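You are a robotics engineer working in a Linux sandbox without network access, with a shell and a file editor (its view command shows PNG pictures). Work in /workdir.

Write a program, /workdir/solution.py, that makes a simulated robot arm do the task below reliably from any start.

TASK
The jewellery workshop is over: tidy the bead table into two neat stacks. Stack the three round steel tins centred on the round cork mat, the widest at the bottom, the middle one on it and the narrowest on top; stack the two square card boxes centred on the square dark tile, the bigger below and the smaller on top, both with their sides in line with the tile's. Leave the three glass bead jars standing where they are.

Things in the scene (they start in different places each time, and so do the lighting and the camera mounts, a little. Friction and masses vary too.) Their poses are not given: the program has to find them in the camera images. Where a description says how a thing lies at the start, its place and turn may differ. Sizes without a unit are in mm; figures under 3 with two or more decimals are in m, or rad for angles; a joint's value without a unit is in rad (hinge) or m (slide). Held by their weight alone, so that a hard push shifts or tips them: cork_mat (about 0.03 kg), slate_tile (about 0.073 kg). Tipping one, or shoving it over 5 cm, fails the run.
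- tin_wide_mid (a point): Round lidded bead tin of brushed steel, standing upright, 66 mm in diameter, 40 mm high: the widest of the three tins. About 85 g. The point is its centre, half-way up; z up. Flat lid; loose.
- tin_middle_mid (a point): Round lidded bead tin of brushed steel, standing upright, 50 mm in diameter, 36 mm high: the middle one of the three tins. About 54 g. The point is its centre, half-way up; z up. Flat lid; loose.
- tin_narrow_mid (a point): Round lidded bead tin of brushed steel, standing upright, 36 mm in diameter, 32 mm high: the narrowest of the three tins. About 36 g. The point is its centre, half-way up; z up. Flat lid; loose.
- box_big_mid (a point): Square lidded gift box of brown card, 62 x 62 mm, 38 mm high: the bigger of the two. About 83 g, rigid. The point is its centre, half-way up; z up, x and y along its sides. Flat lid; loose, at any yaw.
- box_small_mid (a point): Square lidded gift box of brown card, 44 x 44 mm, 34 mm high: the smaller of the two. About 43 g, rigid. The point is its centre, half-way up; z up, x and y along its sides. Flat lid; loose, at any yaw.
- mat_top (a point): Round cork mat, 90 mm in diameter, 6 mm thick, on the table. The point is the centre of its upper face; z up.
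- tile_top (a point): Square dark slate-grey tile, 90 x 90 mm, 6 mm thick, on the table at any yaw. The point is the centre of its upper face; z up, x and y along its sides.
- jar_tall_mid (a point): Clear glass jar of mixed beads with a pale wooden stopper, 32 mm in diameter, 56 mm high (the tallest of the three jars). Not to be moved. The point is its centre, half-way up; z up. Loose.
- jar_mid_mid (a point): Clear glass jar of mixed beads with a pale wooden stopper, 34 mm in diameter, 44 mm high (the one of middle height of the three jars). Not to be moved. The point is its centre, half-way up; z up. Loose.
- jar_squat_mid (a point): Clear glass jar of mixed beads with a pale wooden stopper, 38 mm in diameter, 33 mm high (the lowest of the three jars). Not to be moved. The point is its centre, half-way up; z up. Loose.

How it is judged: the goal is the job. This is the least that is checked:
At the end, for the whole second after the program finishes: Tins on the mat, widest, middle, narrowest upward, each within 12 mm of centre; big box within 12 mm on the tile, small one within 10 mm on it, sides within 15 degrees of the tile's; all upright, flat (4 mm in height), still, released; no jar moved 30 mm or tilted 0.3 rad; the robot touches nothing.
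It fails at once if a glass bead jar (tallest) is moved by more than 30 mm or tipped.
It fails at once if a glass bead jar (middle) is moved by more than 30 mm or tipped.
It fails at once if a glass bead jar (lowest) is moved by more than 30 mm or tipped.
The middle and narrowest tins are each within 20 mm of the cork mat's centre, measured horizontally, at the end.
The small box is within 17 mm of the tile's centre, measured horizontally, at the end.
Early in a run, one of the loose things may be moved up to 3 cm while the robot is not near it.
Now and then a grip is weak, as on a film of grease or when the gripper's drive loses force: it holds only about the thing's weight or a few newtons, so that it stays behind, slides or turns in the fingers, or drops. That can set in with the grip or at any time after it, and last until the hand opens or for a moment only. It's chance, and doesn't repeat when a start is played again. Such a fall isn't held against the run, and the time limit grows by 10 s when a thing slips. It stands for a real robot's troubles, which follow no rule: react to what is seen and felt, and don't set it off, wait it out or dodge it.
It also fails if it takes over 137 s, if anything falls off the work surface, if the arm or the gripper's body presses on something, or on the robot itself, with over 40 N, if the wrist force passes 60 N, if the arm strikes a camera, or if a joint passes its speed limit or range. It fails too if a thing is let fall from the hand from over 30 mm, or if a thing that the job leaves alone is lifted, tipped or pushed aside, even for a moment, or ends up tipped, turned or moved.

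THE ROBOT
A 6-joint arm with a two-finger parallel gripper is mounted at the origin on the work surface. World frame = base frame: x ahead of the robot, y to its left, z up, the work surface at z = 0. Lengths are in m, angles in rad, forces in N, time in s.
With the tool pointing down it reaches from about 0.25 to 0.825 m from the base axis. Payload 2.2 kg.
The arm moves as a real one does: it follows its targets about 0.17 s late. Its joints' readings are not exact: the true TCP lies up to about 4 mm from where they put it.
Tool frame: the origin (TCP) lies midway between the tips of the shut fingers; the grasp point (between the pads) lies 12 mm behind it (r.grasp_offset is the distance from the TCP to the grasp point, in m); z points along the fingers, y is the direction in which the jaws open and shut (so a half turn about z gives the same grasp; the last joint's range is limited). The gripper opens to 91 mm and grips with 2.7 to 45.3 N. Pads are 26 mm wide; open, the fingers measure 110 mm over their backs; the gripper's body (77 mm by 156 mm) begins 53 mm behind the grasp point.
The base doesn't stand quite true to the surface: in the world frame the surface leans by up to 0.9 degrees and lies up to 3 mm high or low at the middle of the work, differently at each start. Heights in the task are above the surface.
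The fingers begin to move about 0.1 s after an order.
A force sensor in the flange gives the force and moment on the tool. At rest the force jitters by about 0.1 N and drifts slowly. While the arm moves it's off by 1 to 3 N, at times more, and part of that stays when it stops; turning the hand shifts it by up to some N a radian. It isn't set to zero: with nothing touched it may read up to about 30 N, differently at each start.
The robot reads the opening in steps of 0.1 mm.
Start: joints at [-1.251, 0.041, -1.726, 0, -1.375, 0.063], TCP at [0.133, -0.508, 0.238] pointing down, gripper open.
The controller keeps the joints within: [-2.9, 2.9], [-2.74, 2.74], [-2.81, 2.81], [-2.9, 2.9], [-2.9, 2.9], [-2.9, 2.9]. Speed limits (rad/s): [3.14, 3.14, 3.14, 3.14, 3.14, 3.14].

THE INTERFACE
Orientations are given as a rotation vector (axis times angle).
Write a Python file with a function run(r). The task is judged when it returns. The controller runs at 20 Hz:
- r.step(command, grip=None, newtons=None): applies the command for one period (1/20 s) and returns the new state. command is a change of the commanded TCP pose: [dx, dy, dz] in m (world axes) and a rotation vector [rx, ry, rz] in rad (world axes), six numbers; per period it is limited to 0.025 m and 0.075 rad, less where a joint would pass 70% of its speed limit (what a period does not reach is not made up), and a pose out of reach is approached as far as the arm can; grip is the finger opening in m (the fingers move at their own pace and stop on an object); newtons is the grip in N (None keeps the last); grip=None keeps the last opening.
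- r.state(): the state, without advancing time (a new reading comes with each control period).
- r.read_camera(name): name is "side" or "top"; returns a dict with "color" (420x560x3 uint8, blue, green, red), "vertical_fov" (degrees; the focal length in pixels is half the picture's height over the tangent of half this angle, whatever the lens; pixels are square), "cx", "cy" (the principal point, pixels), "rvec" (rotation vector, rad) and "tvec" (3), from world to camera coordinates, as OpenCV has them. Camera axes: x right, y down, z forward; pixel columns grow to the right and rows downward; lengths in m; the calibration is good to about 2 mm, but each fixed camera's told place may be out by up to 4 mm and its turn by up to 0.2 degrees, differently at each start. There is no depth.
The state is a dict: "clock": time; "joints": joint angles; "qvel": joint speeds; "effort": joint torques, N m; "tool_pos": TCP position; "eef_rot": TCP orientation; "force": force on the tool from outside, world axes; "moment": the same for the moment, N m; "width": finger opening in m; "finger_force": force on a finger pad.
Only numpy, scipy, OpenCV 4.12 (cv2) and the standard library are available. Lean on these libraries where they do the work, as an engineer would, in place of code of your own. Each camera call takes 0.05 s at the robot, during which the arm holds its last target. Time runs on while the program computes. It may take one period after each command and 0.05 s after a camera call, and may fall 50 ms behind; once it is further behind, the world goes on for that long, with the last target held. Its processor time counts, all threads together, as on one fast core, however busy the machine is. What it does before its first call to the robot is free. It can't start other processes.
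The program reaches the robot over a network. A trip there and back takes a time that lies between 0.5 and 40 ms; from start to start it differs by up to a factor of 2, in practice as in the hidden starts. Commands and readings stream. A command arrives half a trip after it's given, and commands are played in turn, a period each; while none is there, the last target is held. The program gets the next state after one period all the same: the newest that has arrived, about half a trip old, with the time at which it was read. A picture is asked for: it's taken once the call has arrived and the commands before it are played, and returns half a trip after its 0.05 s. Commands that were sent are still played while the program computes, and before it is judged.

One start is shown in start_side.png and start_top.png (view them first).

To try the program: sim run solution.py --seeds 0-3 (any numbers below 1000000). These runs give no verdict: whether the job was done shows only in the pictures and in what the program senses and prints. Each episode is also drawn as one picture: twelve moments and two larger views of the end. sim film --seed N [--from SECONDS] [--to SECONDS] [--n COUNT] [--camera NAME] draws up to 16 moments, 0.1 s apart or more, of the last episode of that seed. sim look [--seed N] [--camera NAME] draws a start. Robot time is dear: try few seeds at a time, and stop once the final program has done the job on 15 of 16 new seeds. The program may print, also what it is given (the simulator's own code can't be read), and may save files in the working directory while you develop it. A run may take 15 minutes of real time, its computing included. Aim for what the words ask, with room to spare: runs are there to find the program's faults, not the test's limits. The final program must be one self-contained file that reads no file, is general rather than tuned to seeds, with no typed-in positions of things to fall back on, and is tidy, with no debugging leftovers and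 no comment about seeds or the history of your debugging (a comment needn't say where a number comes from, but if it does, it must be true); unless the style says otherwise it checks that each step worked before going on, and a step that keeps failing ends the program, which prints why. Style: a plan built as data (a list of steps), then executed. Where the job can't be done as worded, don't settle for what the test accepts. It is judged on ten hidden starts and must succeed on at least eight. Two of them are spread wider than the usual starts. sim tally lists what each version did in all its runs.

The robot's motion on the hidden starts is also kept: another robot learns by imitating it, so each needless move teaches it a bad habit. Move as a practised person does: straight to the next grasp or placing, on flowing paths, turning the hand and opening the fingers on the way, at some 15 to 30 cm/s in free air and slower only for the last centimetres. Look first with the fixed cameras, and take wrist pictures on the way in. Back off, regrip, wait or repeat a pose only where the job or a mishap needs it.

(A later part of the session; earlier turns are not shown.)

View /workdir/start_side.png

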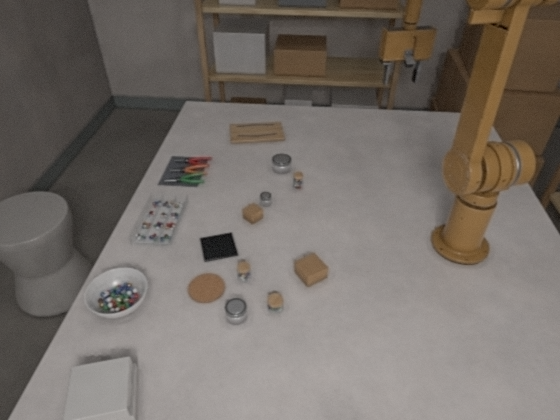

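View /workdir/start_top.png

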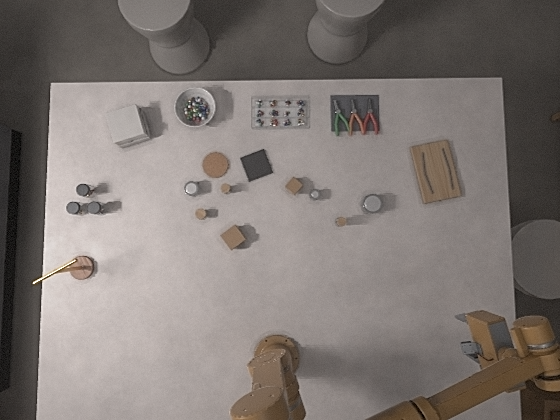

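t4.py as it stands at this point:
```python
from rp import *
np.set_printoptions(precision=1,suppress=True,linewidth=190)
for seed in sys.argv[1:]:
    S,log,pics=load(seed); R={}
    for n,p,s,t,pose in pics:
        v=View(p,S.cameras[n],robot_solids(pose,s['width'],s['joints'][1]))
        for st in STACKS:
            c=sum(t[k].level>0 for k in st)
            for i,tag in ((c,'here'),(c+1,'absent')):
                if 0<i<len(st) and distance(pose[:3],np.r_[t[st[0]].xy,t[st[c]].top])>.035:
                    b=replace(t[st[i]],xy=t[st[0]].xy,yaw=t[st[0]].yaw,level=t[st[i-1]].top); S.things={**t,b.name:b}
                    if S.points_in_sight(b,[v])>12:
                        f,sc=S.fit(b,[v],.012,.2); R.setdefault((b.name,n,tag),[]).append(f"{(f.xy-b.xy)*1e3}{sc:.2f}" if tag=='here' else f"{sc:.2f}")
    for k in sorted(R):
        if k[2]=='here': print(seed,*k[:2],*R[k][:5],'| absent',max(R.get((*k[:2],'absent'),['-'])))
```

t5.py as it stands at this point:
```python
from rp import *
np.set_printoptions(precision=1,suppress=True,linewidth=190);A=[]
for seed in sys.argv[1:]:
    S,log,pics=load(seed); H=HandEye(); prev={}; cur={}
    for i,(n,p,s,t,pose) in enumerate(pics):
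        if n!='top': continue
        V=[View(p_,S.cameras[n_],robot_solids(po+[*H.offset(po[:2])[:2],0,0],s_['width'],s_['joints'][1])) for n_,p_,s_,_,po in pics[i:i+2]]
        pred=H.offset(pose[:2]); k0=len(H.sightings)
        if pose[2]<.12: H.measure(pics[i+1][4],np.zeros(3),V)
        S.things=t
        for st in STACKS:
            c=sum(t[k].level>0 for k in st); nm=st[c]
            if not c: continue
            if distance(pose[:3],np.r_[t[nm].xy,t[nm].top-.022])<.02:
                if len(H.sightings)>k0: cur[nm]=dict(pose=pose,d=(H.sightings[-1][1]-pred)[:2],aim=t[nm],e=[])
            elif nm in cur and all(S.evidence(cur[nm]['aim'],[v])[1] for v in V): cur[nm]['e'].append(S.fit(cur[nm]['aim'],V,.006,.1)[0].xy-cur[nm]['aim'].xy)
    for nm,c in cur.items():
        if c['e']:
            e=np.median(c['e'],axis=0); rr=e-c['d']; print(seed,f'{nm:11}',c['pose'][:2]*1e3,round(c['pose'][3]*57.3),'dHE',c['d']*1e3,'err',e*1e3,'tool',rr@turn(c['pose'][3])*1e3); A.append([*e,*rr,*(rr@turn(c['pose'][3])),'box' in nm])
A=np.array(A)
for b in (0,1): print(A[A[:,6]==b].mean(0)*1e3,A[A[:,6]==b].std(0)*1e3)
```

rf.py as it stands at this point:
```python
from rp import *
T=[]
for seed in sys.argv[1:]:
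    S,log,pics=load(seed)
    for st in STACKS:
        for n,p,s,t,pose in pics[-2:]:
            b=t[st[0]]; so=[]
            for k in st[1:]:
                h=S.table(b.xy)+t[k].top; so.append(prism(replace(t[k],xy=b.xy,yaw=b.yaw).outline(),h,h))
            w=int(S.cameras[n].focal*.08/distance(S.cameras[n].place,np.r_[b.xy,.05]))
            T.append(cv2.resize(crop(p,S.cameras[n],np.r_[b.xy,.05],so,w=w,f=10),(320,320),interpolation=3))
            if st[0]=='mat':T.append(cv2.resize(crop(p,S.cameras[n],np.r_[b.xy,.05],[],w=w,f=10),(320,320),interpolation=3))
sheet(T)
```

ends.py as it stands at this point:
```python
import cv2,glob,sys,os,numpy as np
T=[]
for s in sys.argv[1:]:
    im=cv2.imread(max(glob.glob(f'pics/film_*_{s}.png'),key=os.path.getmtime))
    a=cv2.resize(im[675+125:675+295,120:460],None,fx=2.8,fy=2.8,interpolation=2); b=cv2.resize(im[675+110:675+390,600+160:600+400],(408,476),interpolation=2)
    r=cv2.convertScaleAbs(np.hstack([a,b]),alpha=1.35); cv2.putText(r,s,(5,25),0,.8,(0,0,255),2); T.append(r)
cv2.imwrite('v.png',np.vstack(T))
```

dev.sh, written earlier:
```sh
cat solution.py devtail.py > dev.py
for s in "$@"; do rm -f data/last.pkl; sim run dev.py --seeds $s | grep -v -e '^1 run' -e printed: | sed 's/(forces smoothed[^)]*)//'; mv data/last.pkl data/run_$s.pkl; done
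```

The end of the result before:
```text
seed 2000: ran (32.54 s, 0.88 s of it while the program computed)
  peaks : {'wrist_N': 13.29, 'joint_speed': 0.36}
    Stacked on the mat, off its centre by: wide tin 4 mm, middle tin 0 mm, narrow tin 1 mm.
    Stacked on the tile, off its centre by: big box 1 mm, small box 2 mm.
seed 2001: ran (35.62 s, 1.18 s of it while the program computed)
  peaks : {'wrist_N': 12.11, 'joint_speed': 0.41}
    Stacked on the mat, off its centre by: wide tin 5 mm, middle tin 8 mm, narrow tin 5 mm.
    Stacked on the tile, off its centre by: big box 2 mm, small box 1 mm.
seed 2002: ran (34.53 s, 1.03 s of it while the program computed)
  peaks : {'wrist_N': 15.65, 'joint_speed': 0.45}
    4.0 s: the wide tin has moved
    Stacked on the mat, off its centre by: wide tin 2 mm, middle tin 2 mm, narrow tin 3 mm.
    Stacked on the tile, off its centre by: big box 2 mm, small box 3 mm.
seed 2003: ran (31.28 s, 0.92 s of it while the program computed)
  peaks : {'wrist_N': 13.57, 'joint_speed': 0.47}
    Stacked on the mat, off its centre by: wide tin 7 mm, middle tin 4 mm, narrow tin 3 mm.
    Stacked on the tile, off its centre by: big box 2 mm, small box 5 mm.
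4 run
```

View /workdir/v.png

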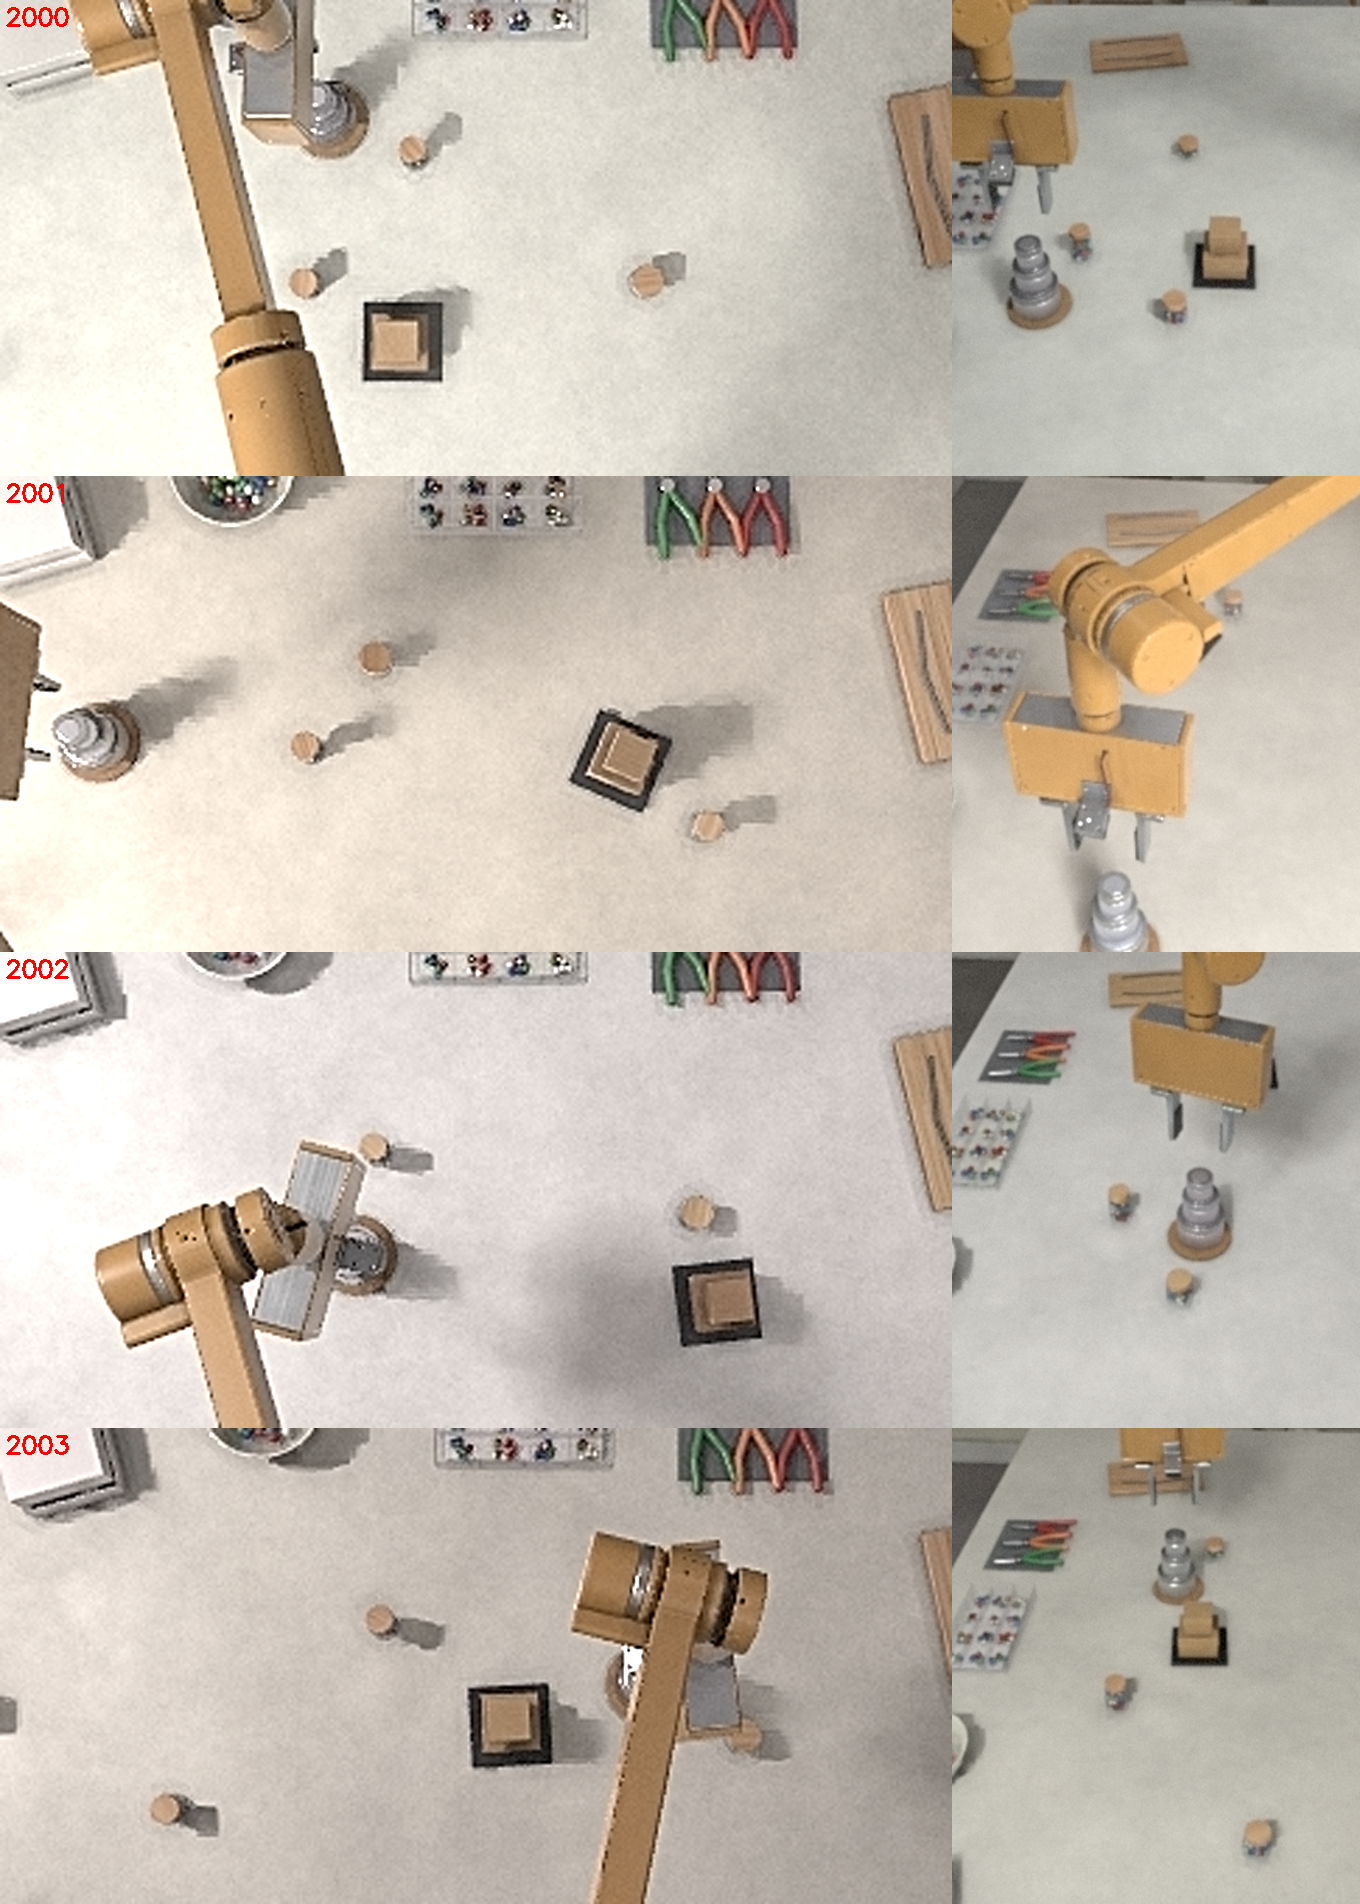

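```bash
cd /workdir; bash dev.sh 2001; python3 t4.py 2001 | grep tin; sed -i 's/S.evidence(cur\[nm\]\[.aim.\],\[v\])\[1\]/S.points_in_sight(cur[nm]["aim"],[v])>12/' t5.py; python3 t5.py 2001;  python3 rf.py 2001; python3 -c "
import cv2;cv2.imwrite('v.png',cv2.resize(cv2.imread('v.png')[:,:1280],None,fx=1.5,fy=1.5))"
```

View /workdir/v.png

```text
seed 2001: ran (39.96 s, 1.21 s of it while the program computed)
  peaks : {'wrist_N': 12.1, 'joint_speed': 0.41}
     5.7 middle tin moved v2 [24. 21.] 0 80
     10.4 wide tin moved v1 [ 4.  -1.5] 0 60
     16.2 middle tin moved v1 [ 3.  -5.5] 0 47
     22.3 big box moved v1 [0.5 1.5] 0 40
     27.0 small box moved v1 [ 1.5 -0.5] -2 22
     34.3 narrow tin moved v2 [-2.  -2.5] 0 88
    Stacked on the mat, off its centre by: wide tin 4 mm, middle tin 7 mm, narrow tin 5 mm.
    Stacked on the tile, off its centre by: big box 2 mm, small box 2 mm.
    done 34.3417
     HE [-2.3  6.   2.3] [-3.   6.7  3.7] [-1.2  6.3  1.4] [-2.8  6.5  3.3] [-1.9  7.1  3.6] [-1.4  5.7  1.9] [0.5 7.7 1.6] [-0.   5.6  0.8] [-1.2  7.  -1.9] [-2.7  5.8  3.9]
     TRUTH mat [-1.  0.] | [ 0.4 -4.5] 0deg s0.48
     TRUTH tile [1.5 0. ] | [-0.3  1.5] 1deg s0.63
seed 2001 drawn, picture: /workdir/pics/film_69_2001.png
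2001 middle tin side [ 4.5 -6. ]0.41 [ 5.5 -5. ]0.41 [ 6.  -5.5]0.40 [ 6.  -5.5]0.41 [ 5.  -5.5]0.40 | absent 0.34
2001 middle tin top [ 1. -5.]0.64 [ 1.5 -4.5]0.62 [ 1.5 -5. ]0.64 [ 1.5 -5. ]0.63 [ 1.5 -5. ]0.63 | absent 0.37
2001 narrow tin side [ 4.5 -4.5]0.43 [ 4.5 -4.5]0.45 | absent 0.40
2001 narrow tin top [-1.  -4.5]0.61 [-1.  -4.5]0.61 | absent 0.41
2001 wide tin side [ 4.  -1.5]0.37 [ 4.5 -2. ]0.37 | absent 0.11
2001 wide tin top [-2.5  0. ]0.68 | absent 0.26
2001 wide tin    [537.2 424.6] -166 dHE [0.  0.7] err [0.5 0.5] tool [-0.4  0.3]
2001 middle tin  [540.3 417.1] -166 dHE [ 0. -0.] err [ 0.5 -4.5] tool [0.6 4.5]
2001 big box     [ 516.  -164.8] -113 dHE [ 0.7 -0.7] err [0.5 2.5] tool [-2.9 -1.4]
2001 small box   [ 514.9 -164.1] -203 dHE [ 1.4 -0. ] err [1. 1.] tool [ 0.8 -0.8]
2001 narrow tin  [540.1 415.8] -185 dHE [ 0.  -0.7] err [-2.  -2.5] tool [1.8 2. ]
[-0.3 -2.2 -0.3 -2.2  0.7  2.3  0. ] [1.2 2.1 1.2 1.8 0.9 1.7 0. ]
[   0.7    1.8   -0.3    2.1   -1.1   -1.1 1000. ] [0.3 0.8 0.1 1.1 1.8 0.3 0. ]
```

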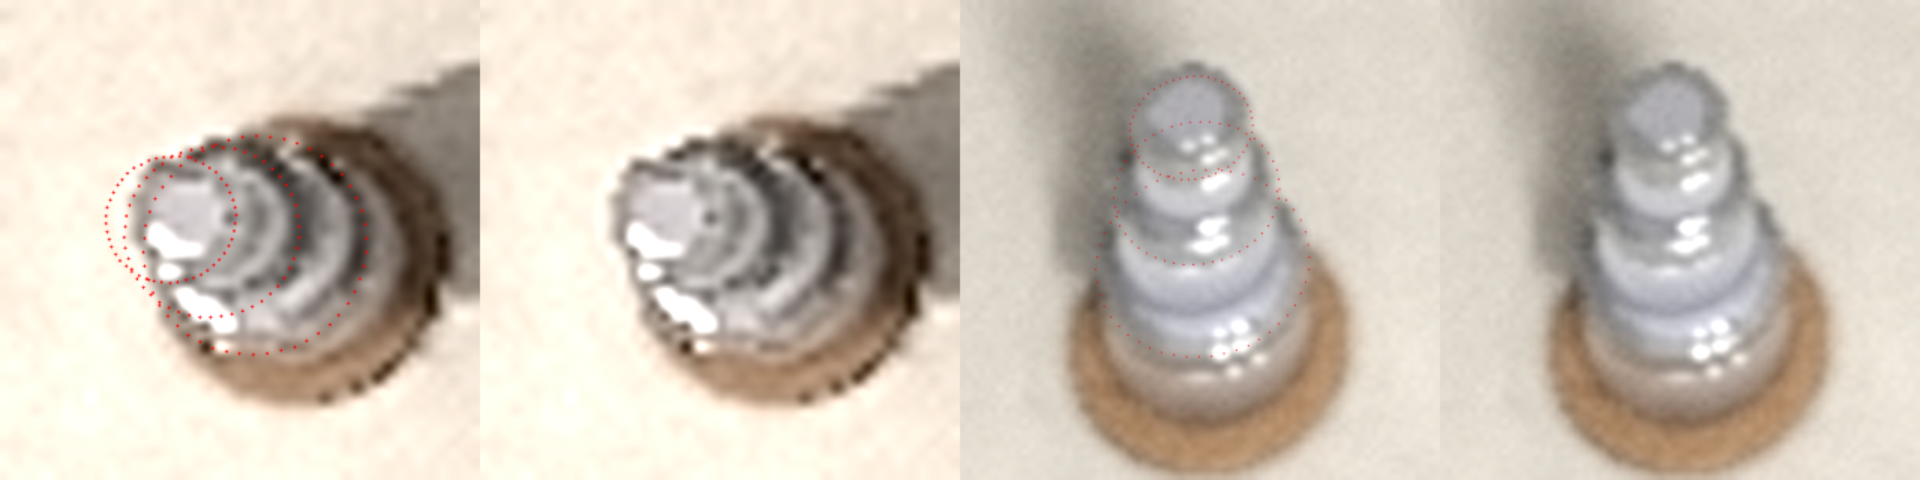

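```bash
cd /workdir; sim run solution.py --seeds 2004-2007 | sed 's/(forces smoothed[^)]*)//' | grep -v -e drawn -e printed; python3 ends.py 2004 2005 2006 2007
```

View /workdir/v.png

```text
seed 2004: ran (31.32 s, 0.8 s of it while the program computed)
  peaks : {'wrist_N': 12.11, 'joint_speed': 0.47}
    Stacked on the mat, off its centre by: wide tin 3 mm, middle tin 4 mm, narrow tin 4 mm.
    Stacked on the tile, off its centre by: big box 3 mm, small box 1 mm.
seed 2005: ran (29.12 s, 0.91 s of it while the program computed)
  peaks : {'wrist_N': 11.12, 'joint_speed': 0.29}
    Stacked on the mat, off its centre by: wide tin 4 mm, middle tin 3 mm, narrow tin 2 mm.
    Stacked on the tile, off its centre by: big box 1 mm, small box 1 mm.
seed 2006: ran (30.23 s, 0.91 s of it while the program computed)
  peaks : {'wrist_N': 12.47, 'joint_speed': 0.34}
    Stacked on the mat, off its centre by: wide tin 3 mm, middle tin 3 mm, narrow tin 2 mm.
    Stacked on the tile, off its centre by: big box 3 mm, small box 5 mm.
seed 2007: ran (38.38 s, 0.84 s of it while the program computed)
  peaks : {'wrist_N': 8.95, 'joint_speed': 0.32}
    Stacked on the mat, off its centre by: wide tin 6 mm, middle tin 8 mm, narrow tin 6 mm.
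    Stacked on the tile, off its centre by: big box 2 mm, small box 1 mm.
4 run
```

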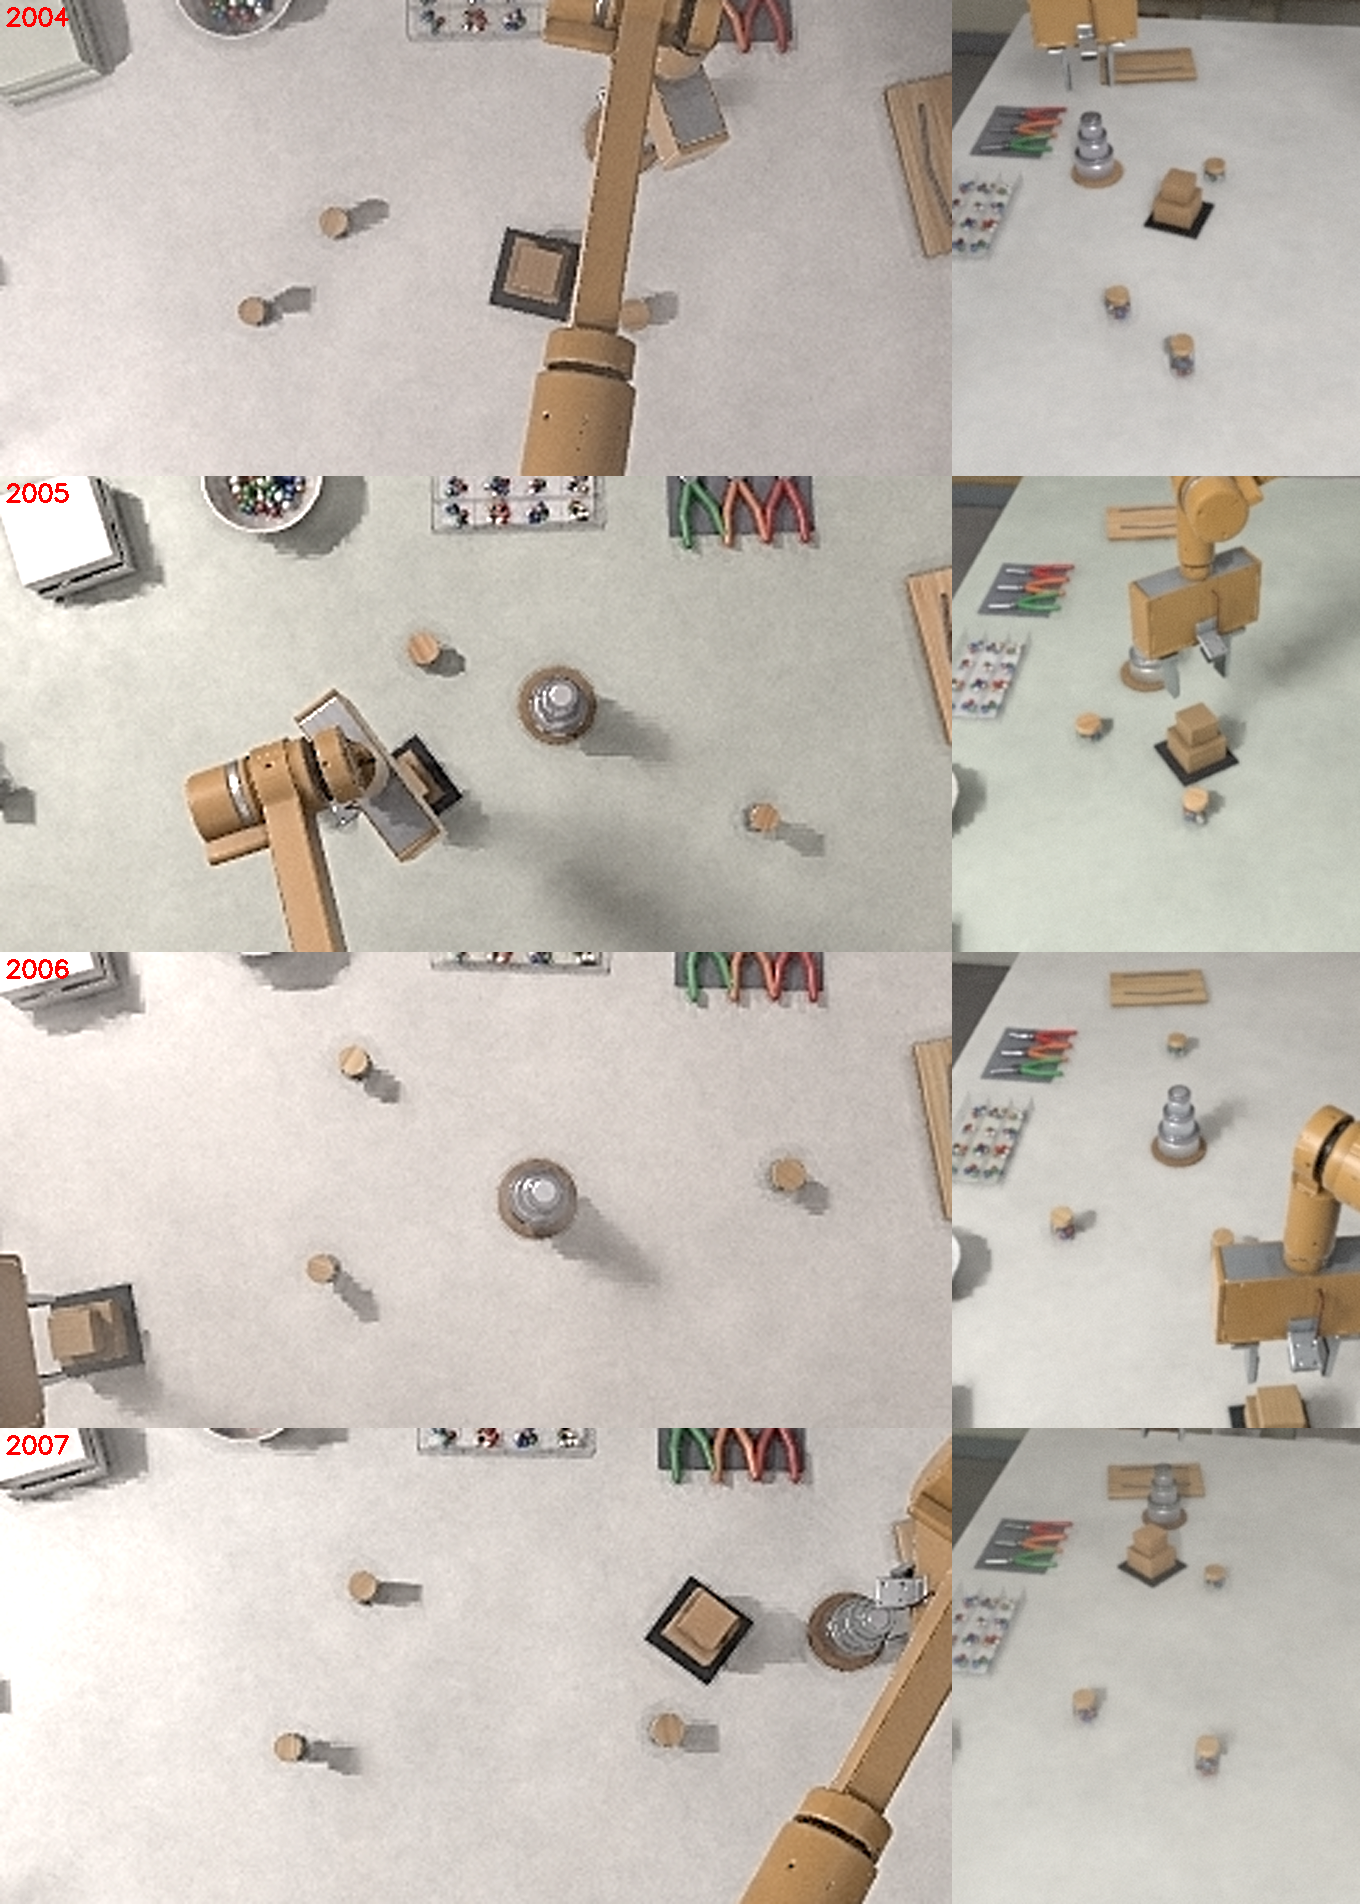

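```bash
cd /workdir; sim run solution.py --seeds 2008-2011 | sed 's/(forces smoothed[^)]*)//' | grep -v -e drawn -e printed; python3 ends.py 2008 2009 2010 2011
```

View /workdir/v.png

```text
seed 2008: ran (35.43 s, 0.94 s of it while the program computed)
  peaks : {'wrist_N': 12.21, 'joint_speed': 0.28}
    16.0 s: the middle tin slipped out of the fingers
    Stacked on the mat, off its centre by: wide tin 4 mm, middle tin 2 mm, narrow tin 2 mm.
    Stacked on the tile, off its centre by: big box 5 mm, small box 3 mm.
seed 2009: ran (31.57 s, 0.95 s of it while the program computed)
  peaks : {'wrist_N': 8.97, 'joint_speed': 0.31}
    Stacked on the mat, off its centre by: wide tin 0 mm, middle tin 2 mm, narrow tin 1 mm.
    Stacked on the tile, off its centre by: big box 2 mm, small box 3 mm.
seed 2010: ran (34.91 s, 0.99 s of it while the program computed)
  peaks : {'wrist_N': 12.16, 'joint_speed': 0.27}
    31.6 s: the small box does not seem to sit neatly
    Stacked on the mat, off its centre by: wide tin 3 mm, middle tin 4 mm, narrow tin 5 mm.
    Stacked on the tile, off its centre by: big box 1 mm, small box 3 mm.
seed 2011: ran (28.58 s, 0.97 s of it while the program computed)
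  peaks : {'wrist_N': 16.12, 'joint_speed': 0.23}
    Stacked on the mat, off its centre by: wide tin 3 mm, middle tin 5 mm, narrow tin 4 mm.
    Stacked on the tile, off its centre by: big box 1 mm, small box 3 mm.
4 run
```

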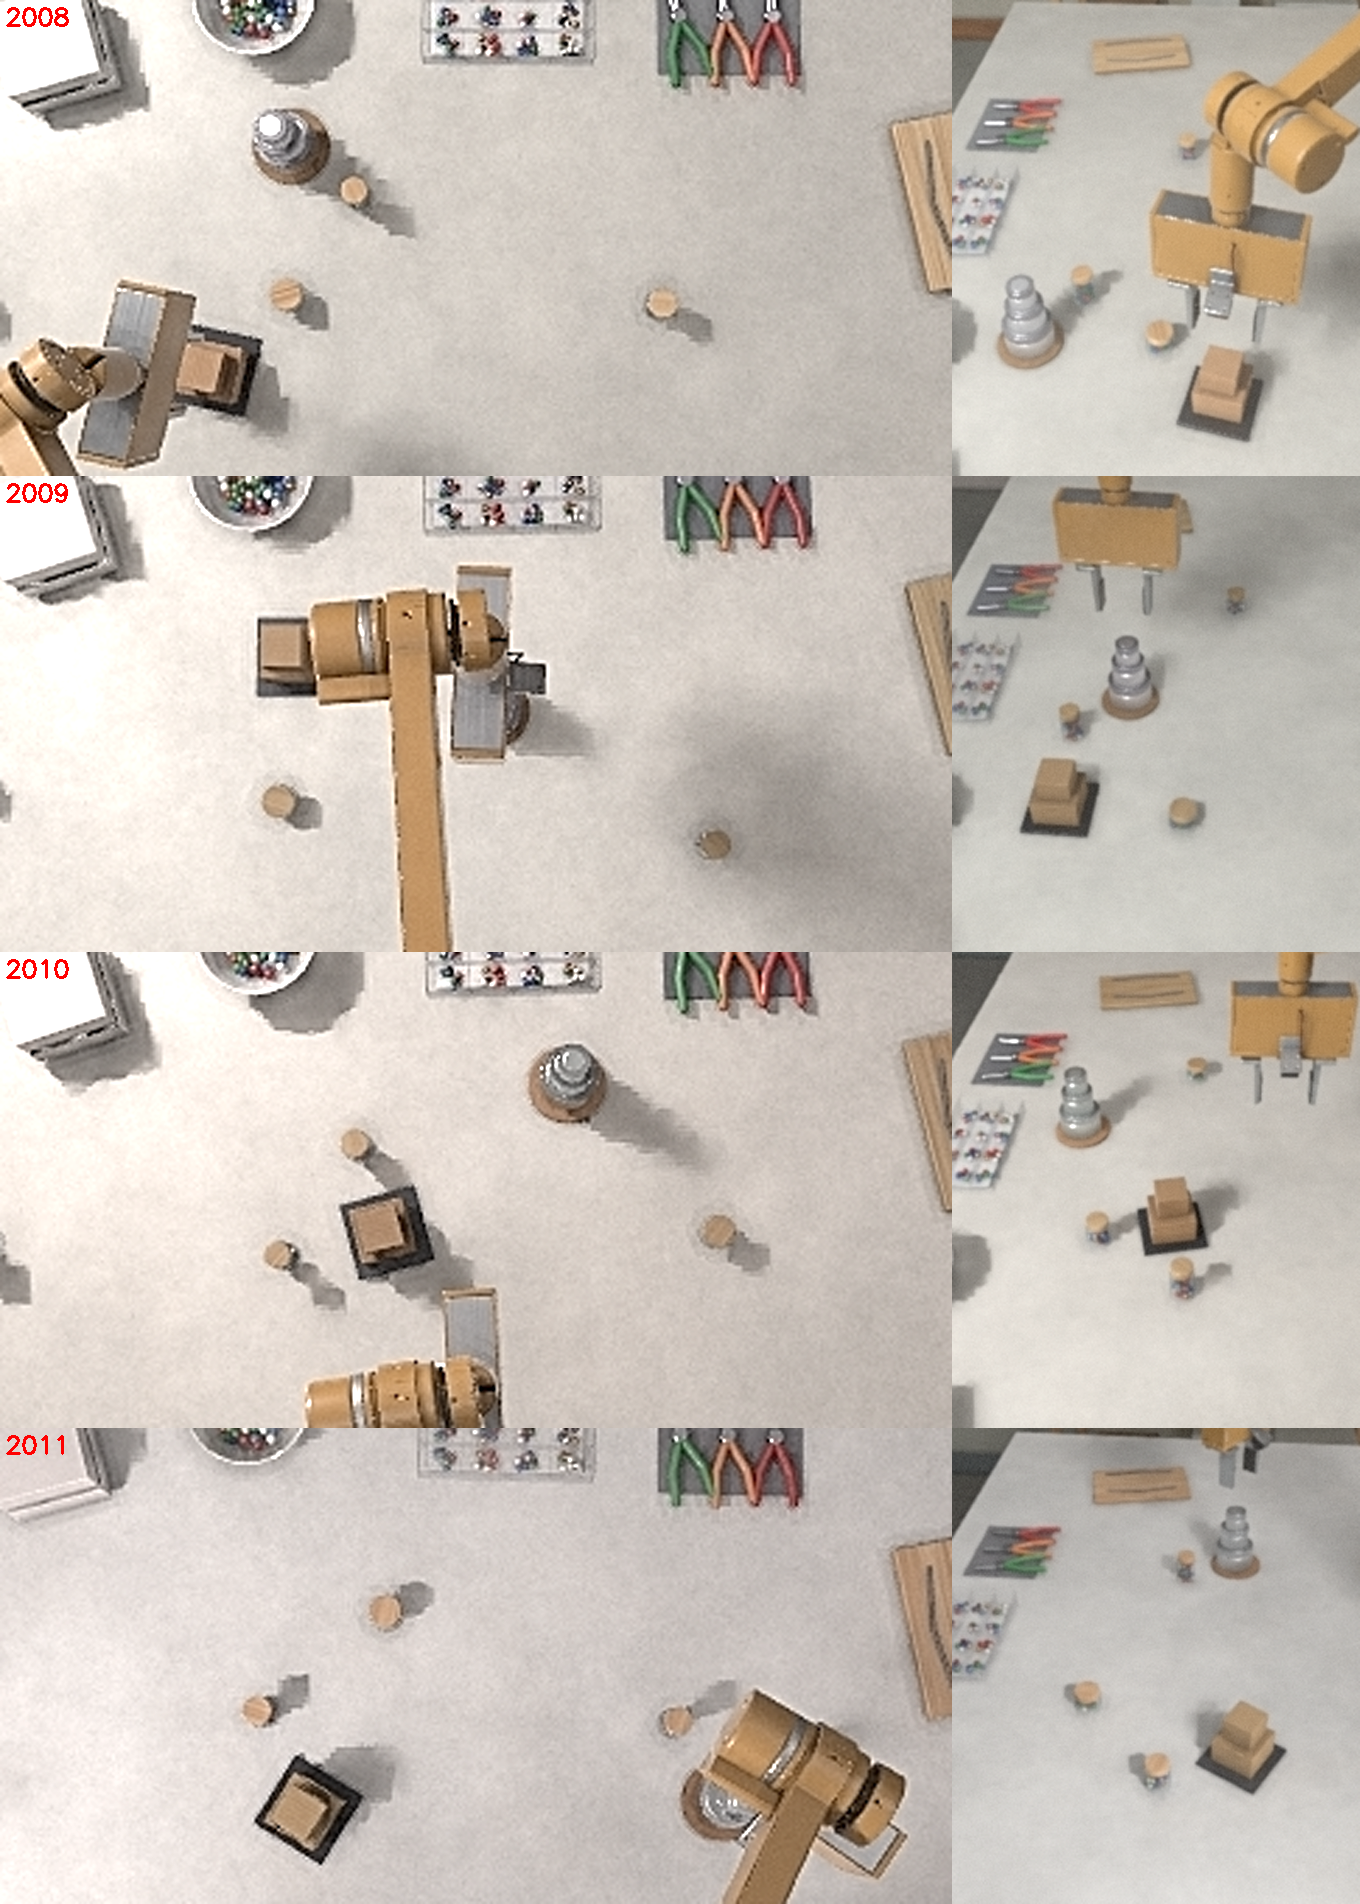

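```bash
cd /workdir; sim run solution.py --seeds 2012-2015 | sed 's/(forces smoothed[^)]*)//' | grep -v -e drawn -e printed; python3 ends.py 2012 2013 2014 2015; sim tally; grep -n -i -e seed -e pickle -e 'open(' -e todo solution.py
```

View /workdir/v.png

```text
seed 2012: ran (32.94 s, 1.27 s of it while the program computed)
  peaks : {'wrist_N': 9.82, 'joint_speed': 0.33}
    4.3 s: the mat has moved
    Stacked on the mat, off its centre by: wide tin 2 mm, middle tin 1 mm, narrow tin 1 mm.
    Stacked on the tile, off its centre by: big box 3 mm, small box 2 mm.
seed 2013: ran (31.97 s, 0.96 s of it while the program computed)
  peaks : {'wrist_N': 11.99, 'joint_speed': 0.27}
    Stacked on the mat, off its centre by: wide tin 2 mm, middle tin 4 mm, narrow tin 1 mm.
    Stacked on the tile, off its centre by: big box 6 mm, small box 4 mm.
seed 2014: ran (30.2 s, 0.97 s of it while the program computed)
  peaks : {'wrist_N': 11.24, 'joint_speed': 0.32}
    Stacked on the mat, off its centre by: wide tin 6 mm, middle tin 1 mm, narrow tin 0 mm.
    Stacked on the tile, off its centre by: big box 1 mm, small box 5 mm.
seed 2015: ran (32.81 s, 0.92 s of it while the program computed)
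  peaks : {'wrist_N': 12.43, 'joint_speed': 0.28}
    Stacked on the mat, off its centre by: wide tin 1 mm, middle tin 2 mm, narrow tin 3 mm.
    Stacked on the tile, off its centre by: big box 1 mm, small box 1 mm.
4 run
versions 1-1: 4 runs
version 2, cap.py: 32 runs, on seeds 4-35; peak wrist force 0 N, highest fall 0 mm, largest shift of a thing to be left alone 0 mm
version 3, probe.py: 1 runs, on seeds 0; peak wrist force 42 N, highest fall 0 mm, largest shift of a thing to be left alone 0 mm
version 4, dev.py: 4 runs, on seeds 0-3; peak wrist force 17 N, highest fall 0 mm, largest shift of a thing to be left alone 0 mm
version 5, dev.py: 4 runs, on seeds 0-3; peak wrist force 16 N, highest fall 0 mm, largest shift of a thing to be left alone 0 mm
version 6, dev.py: 6 runs, on seeds 4-5,9,11,15,17; peak wrist force 17 N, highest fall 0 mm, largest shift of a thing to be left alone 0 mm
version 7, dev.py: 4 runs, on seeds 20,28,30,34; peak wrist force 1 N, highest fall 0 mm, largest shift of a thing to be left alone 0 mm
version 8, dev.py: 3 runs, on seeds 20,28,30; peak wrist force 13 N, highest fall 0 mm, largest shift of a thing to be left alone 0 mm
version 9, dev.py: 1 runs, on seeds 34; peak wrist force 10 N, highest fall 40 mm, largest shift of a thing to be left alone 0 mm
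version 10, solution.py: 4 runs, on seeds 1000-1003; peak wrist force 15 N, highest fall 0 mm, largest shift of a thing to be left alone 0 mm
version 11, dev.py: 1 runs, on seeds 1003; peak wrist force 12 N, highest fall 0 mm, largest shift of a thing to be left alone 0 mm
version 12, solution.py as it stands: 16 runs, on seeds 2000-2015; peak wrist force 16 N, highest fall 0 mm, largest shift of a thing to be left alone 0 mm
version 13, dev.py: 1 runs, on seeds 2001; peak wrist force 12 N, highest fall 0 mm, largest shift of a thing to be left alone 0 mm
```

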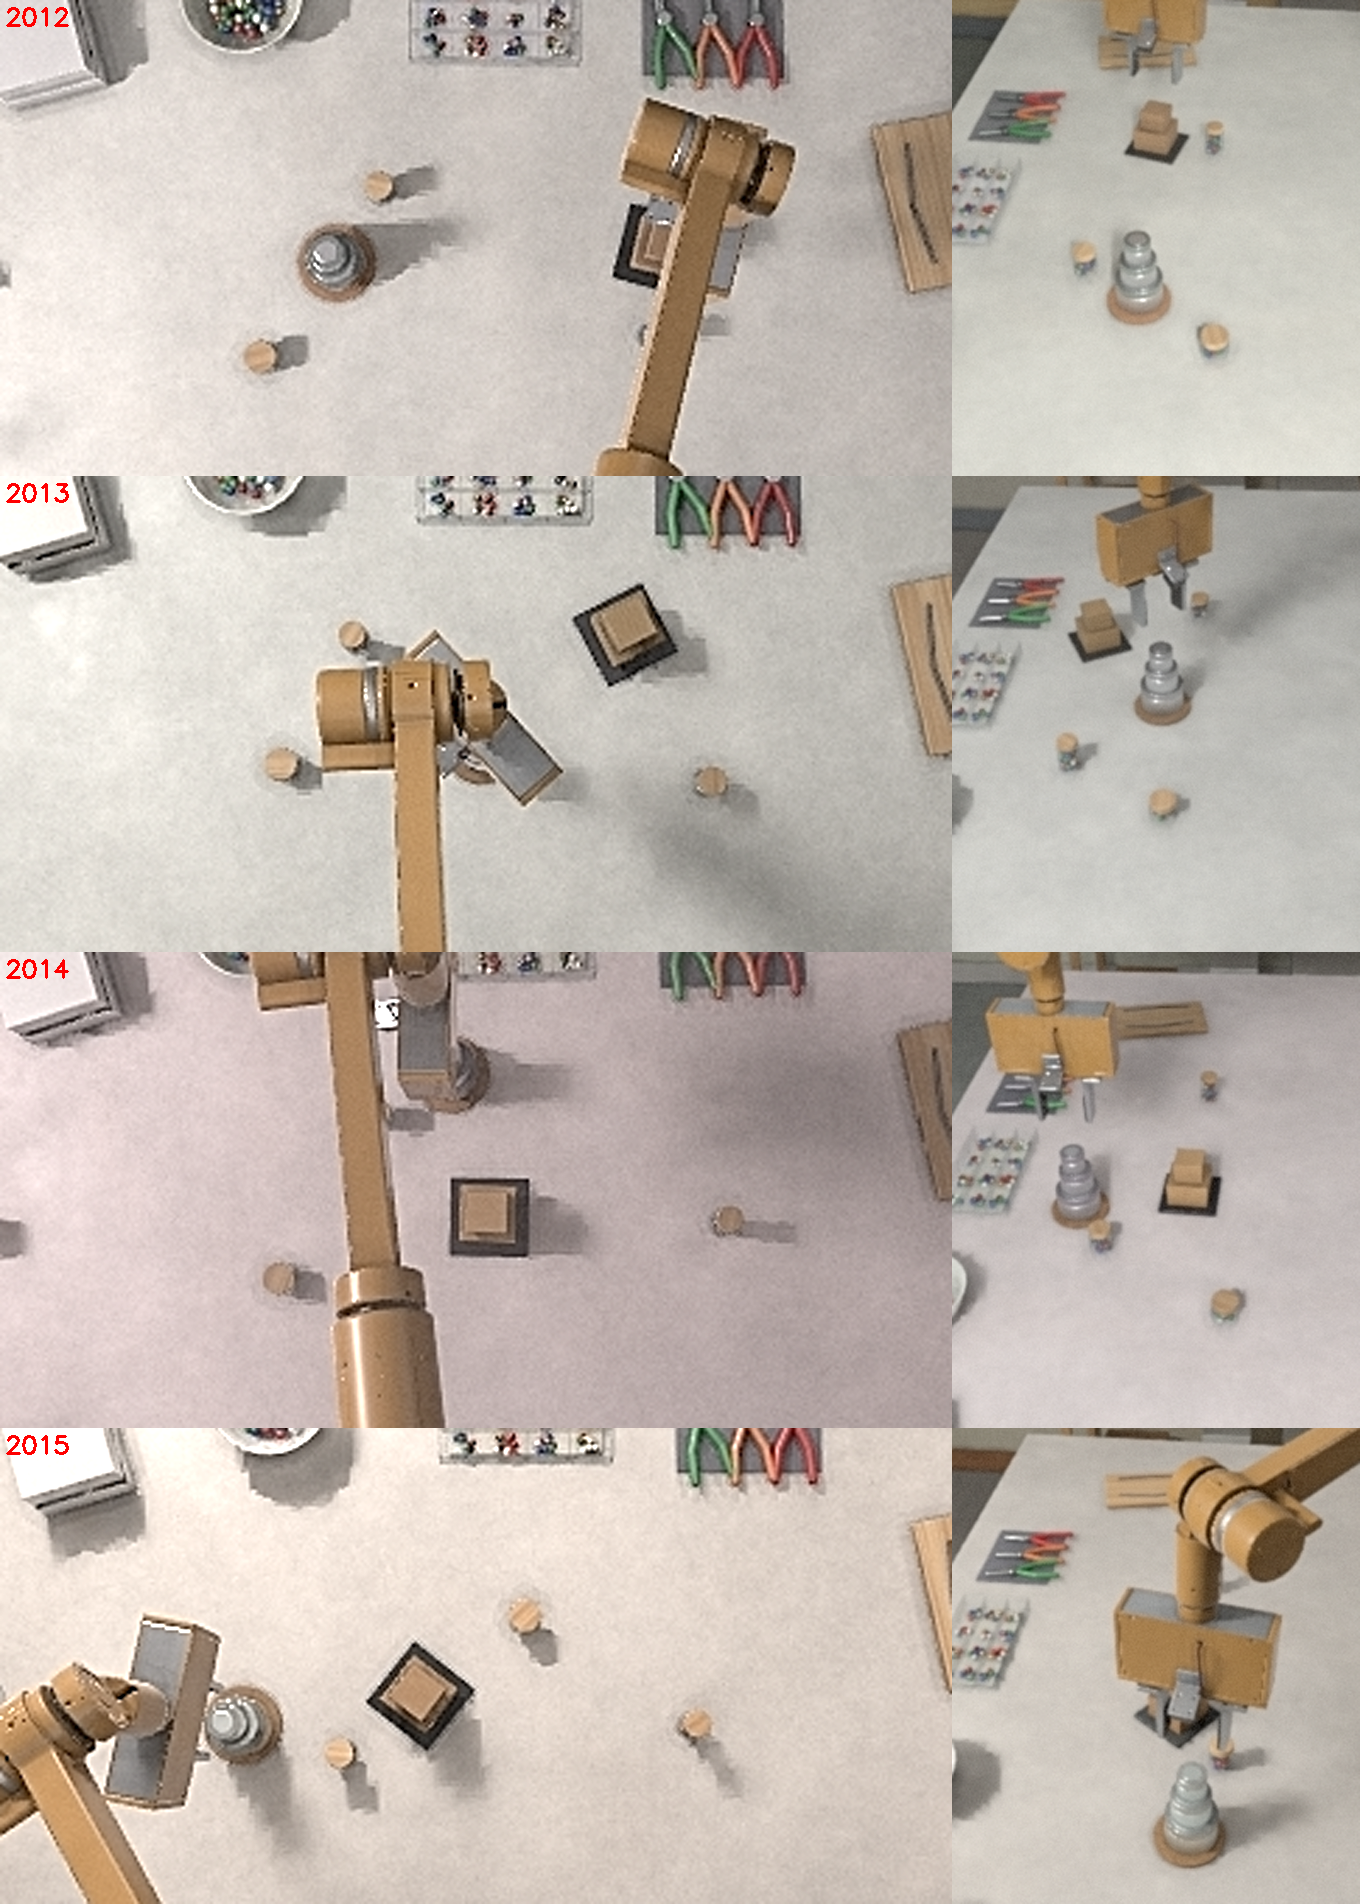

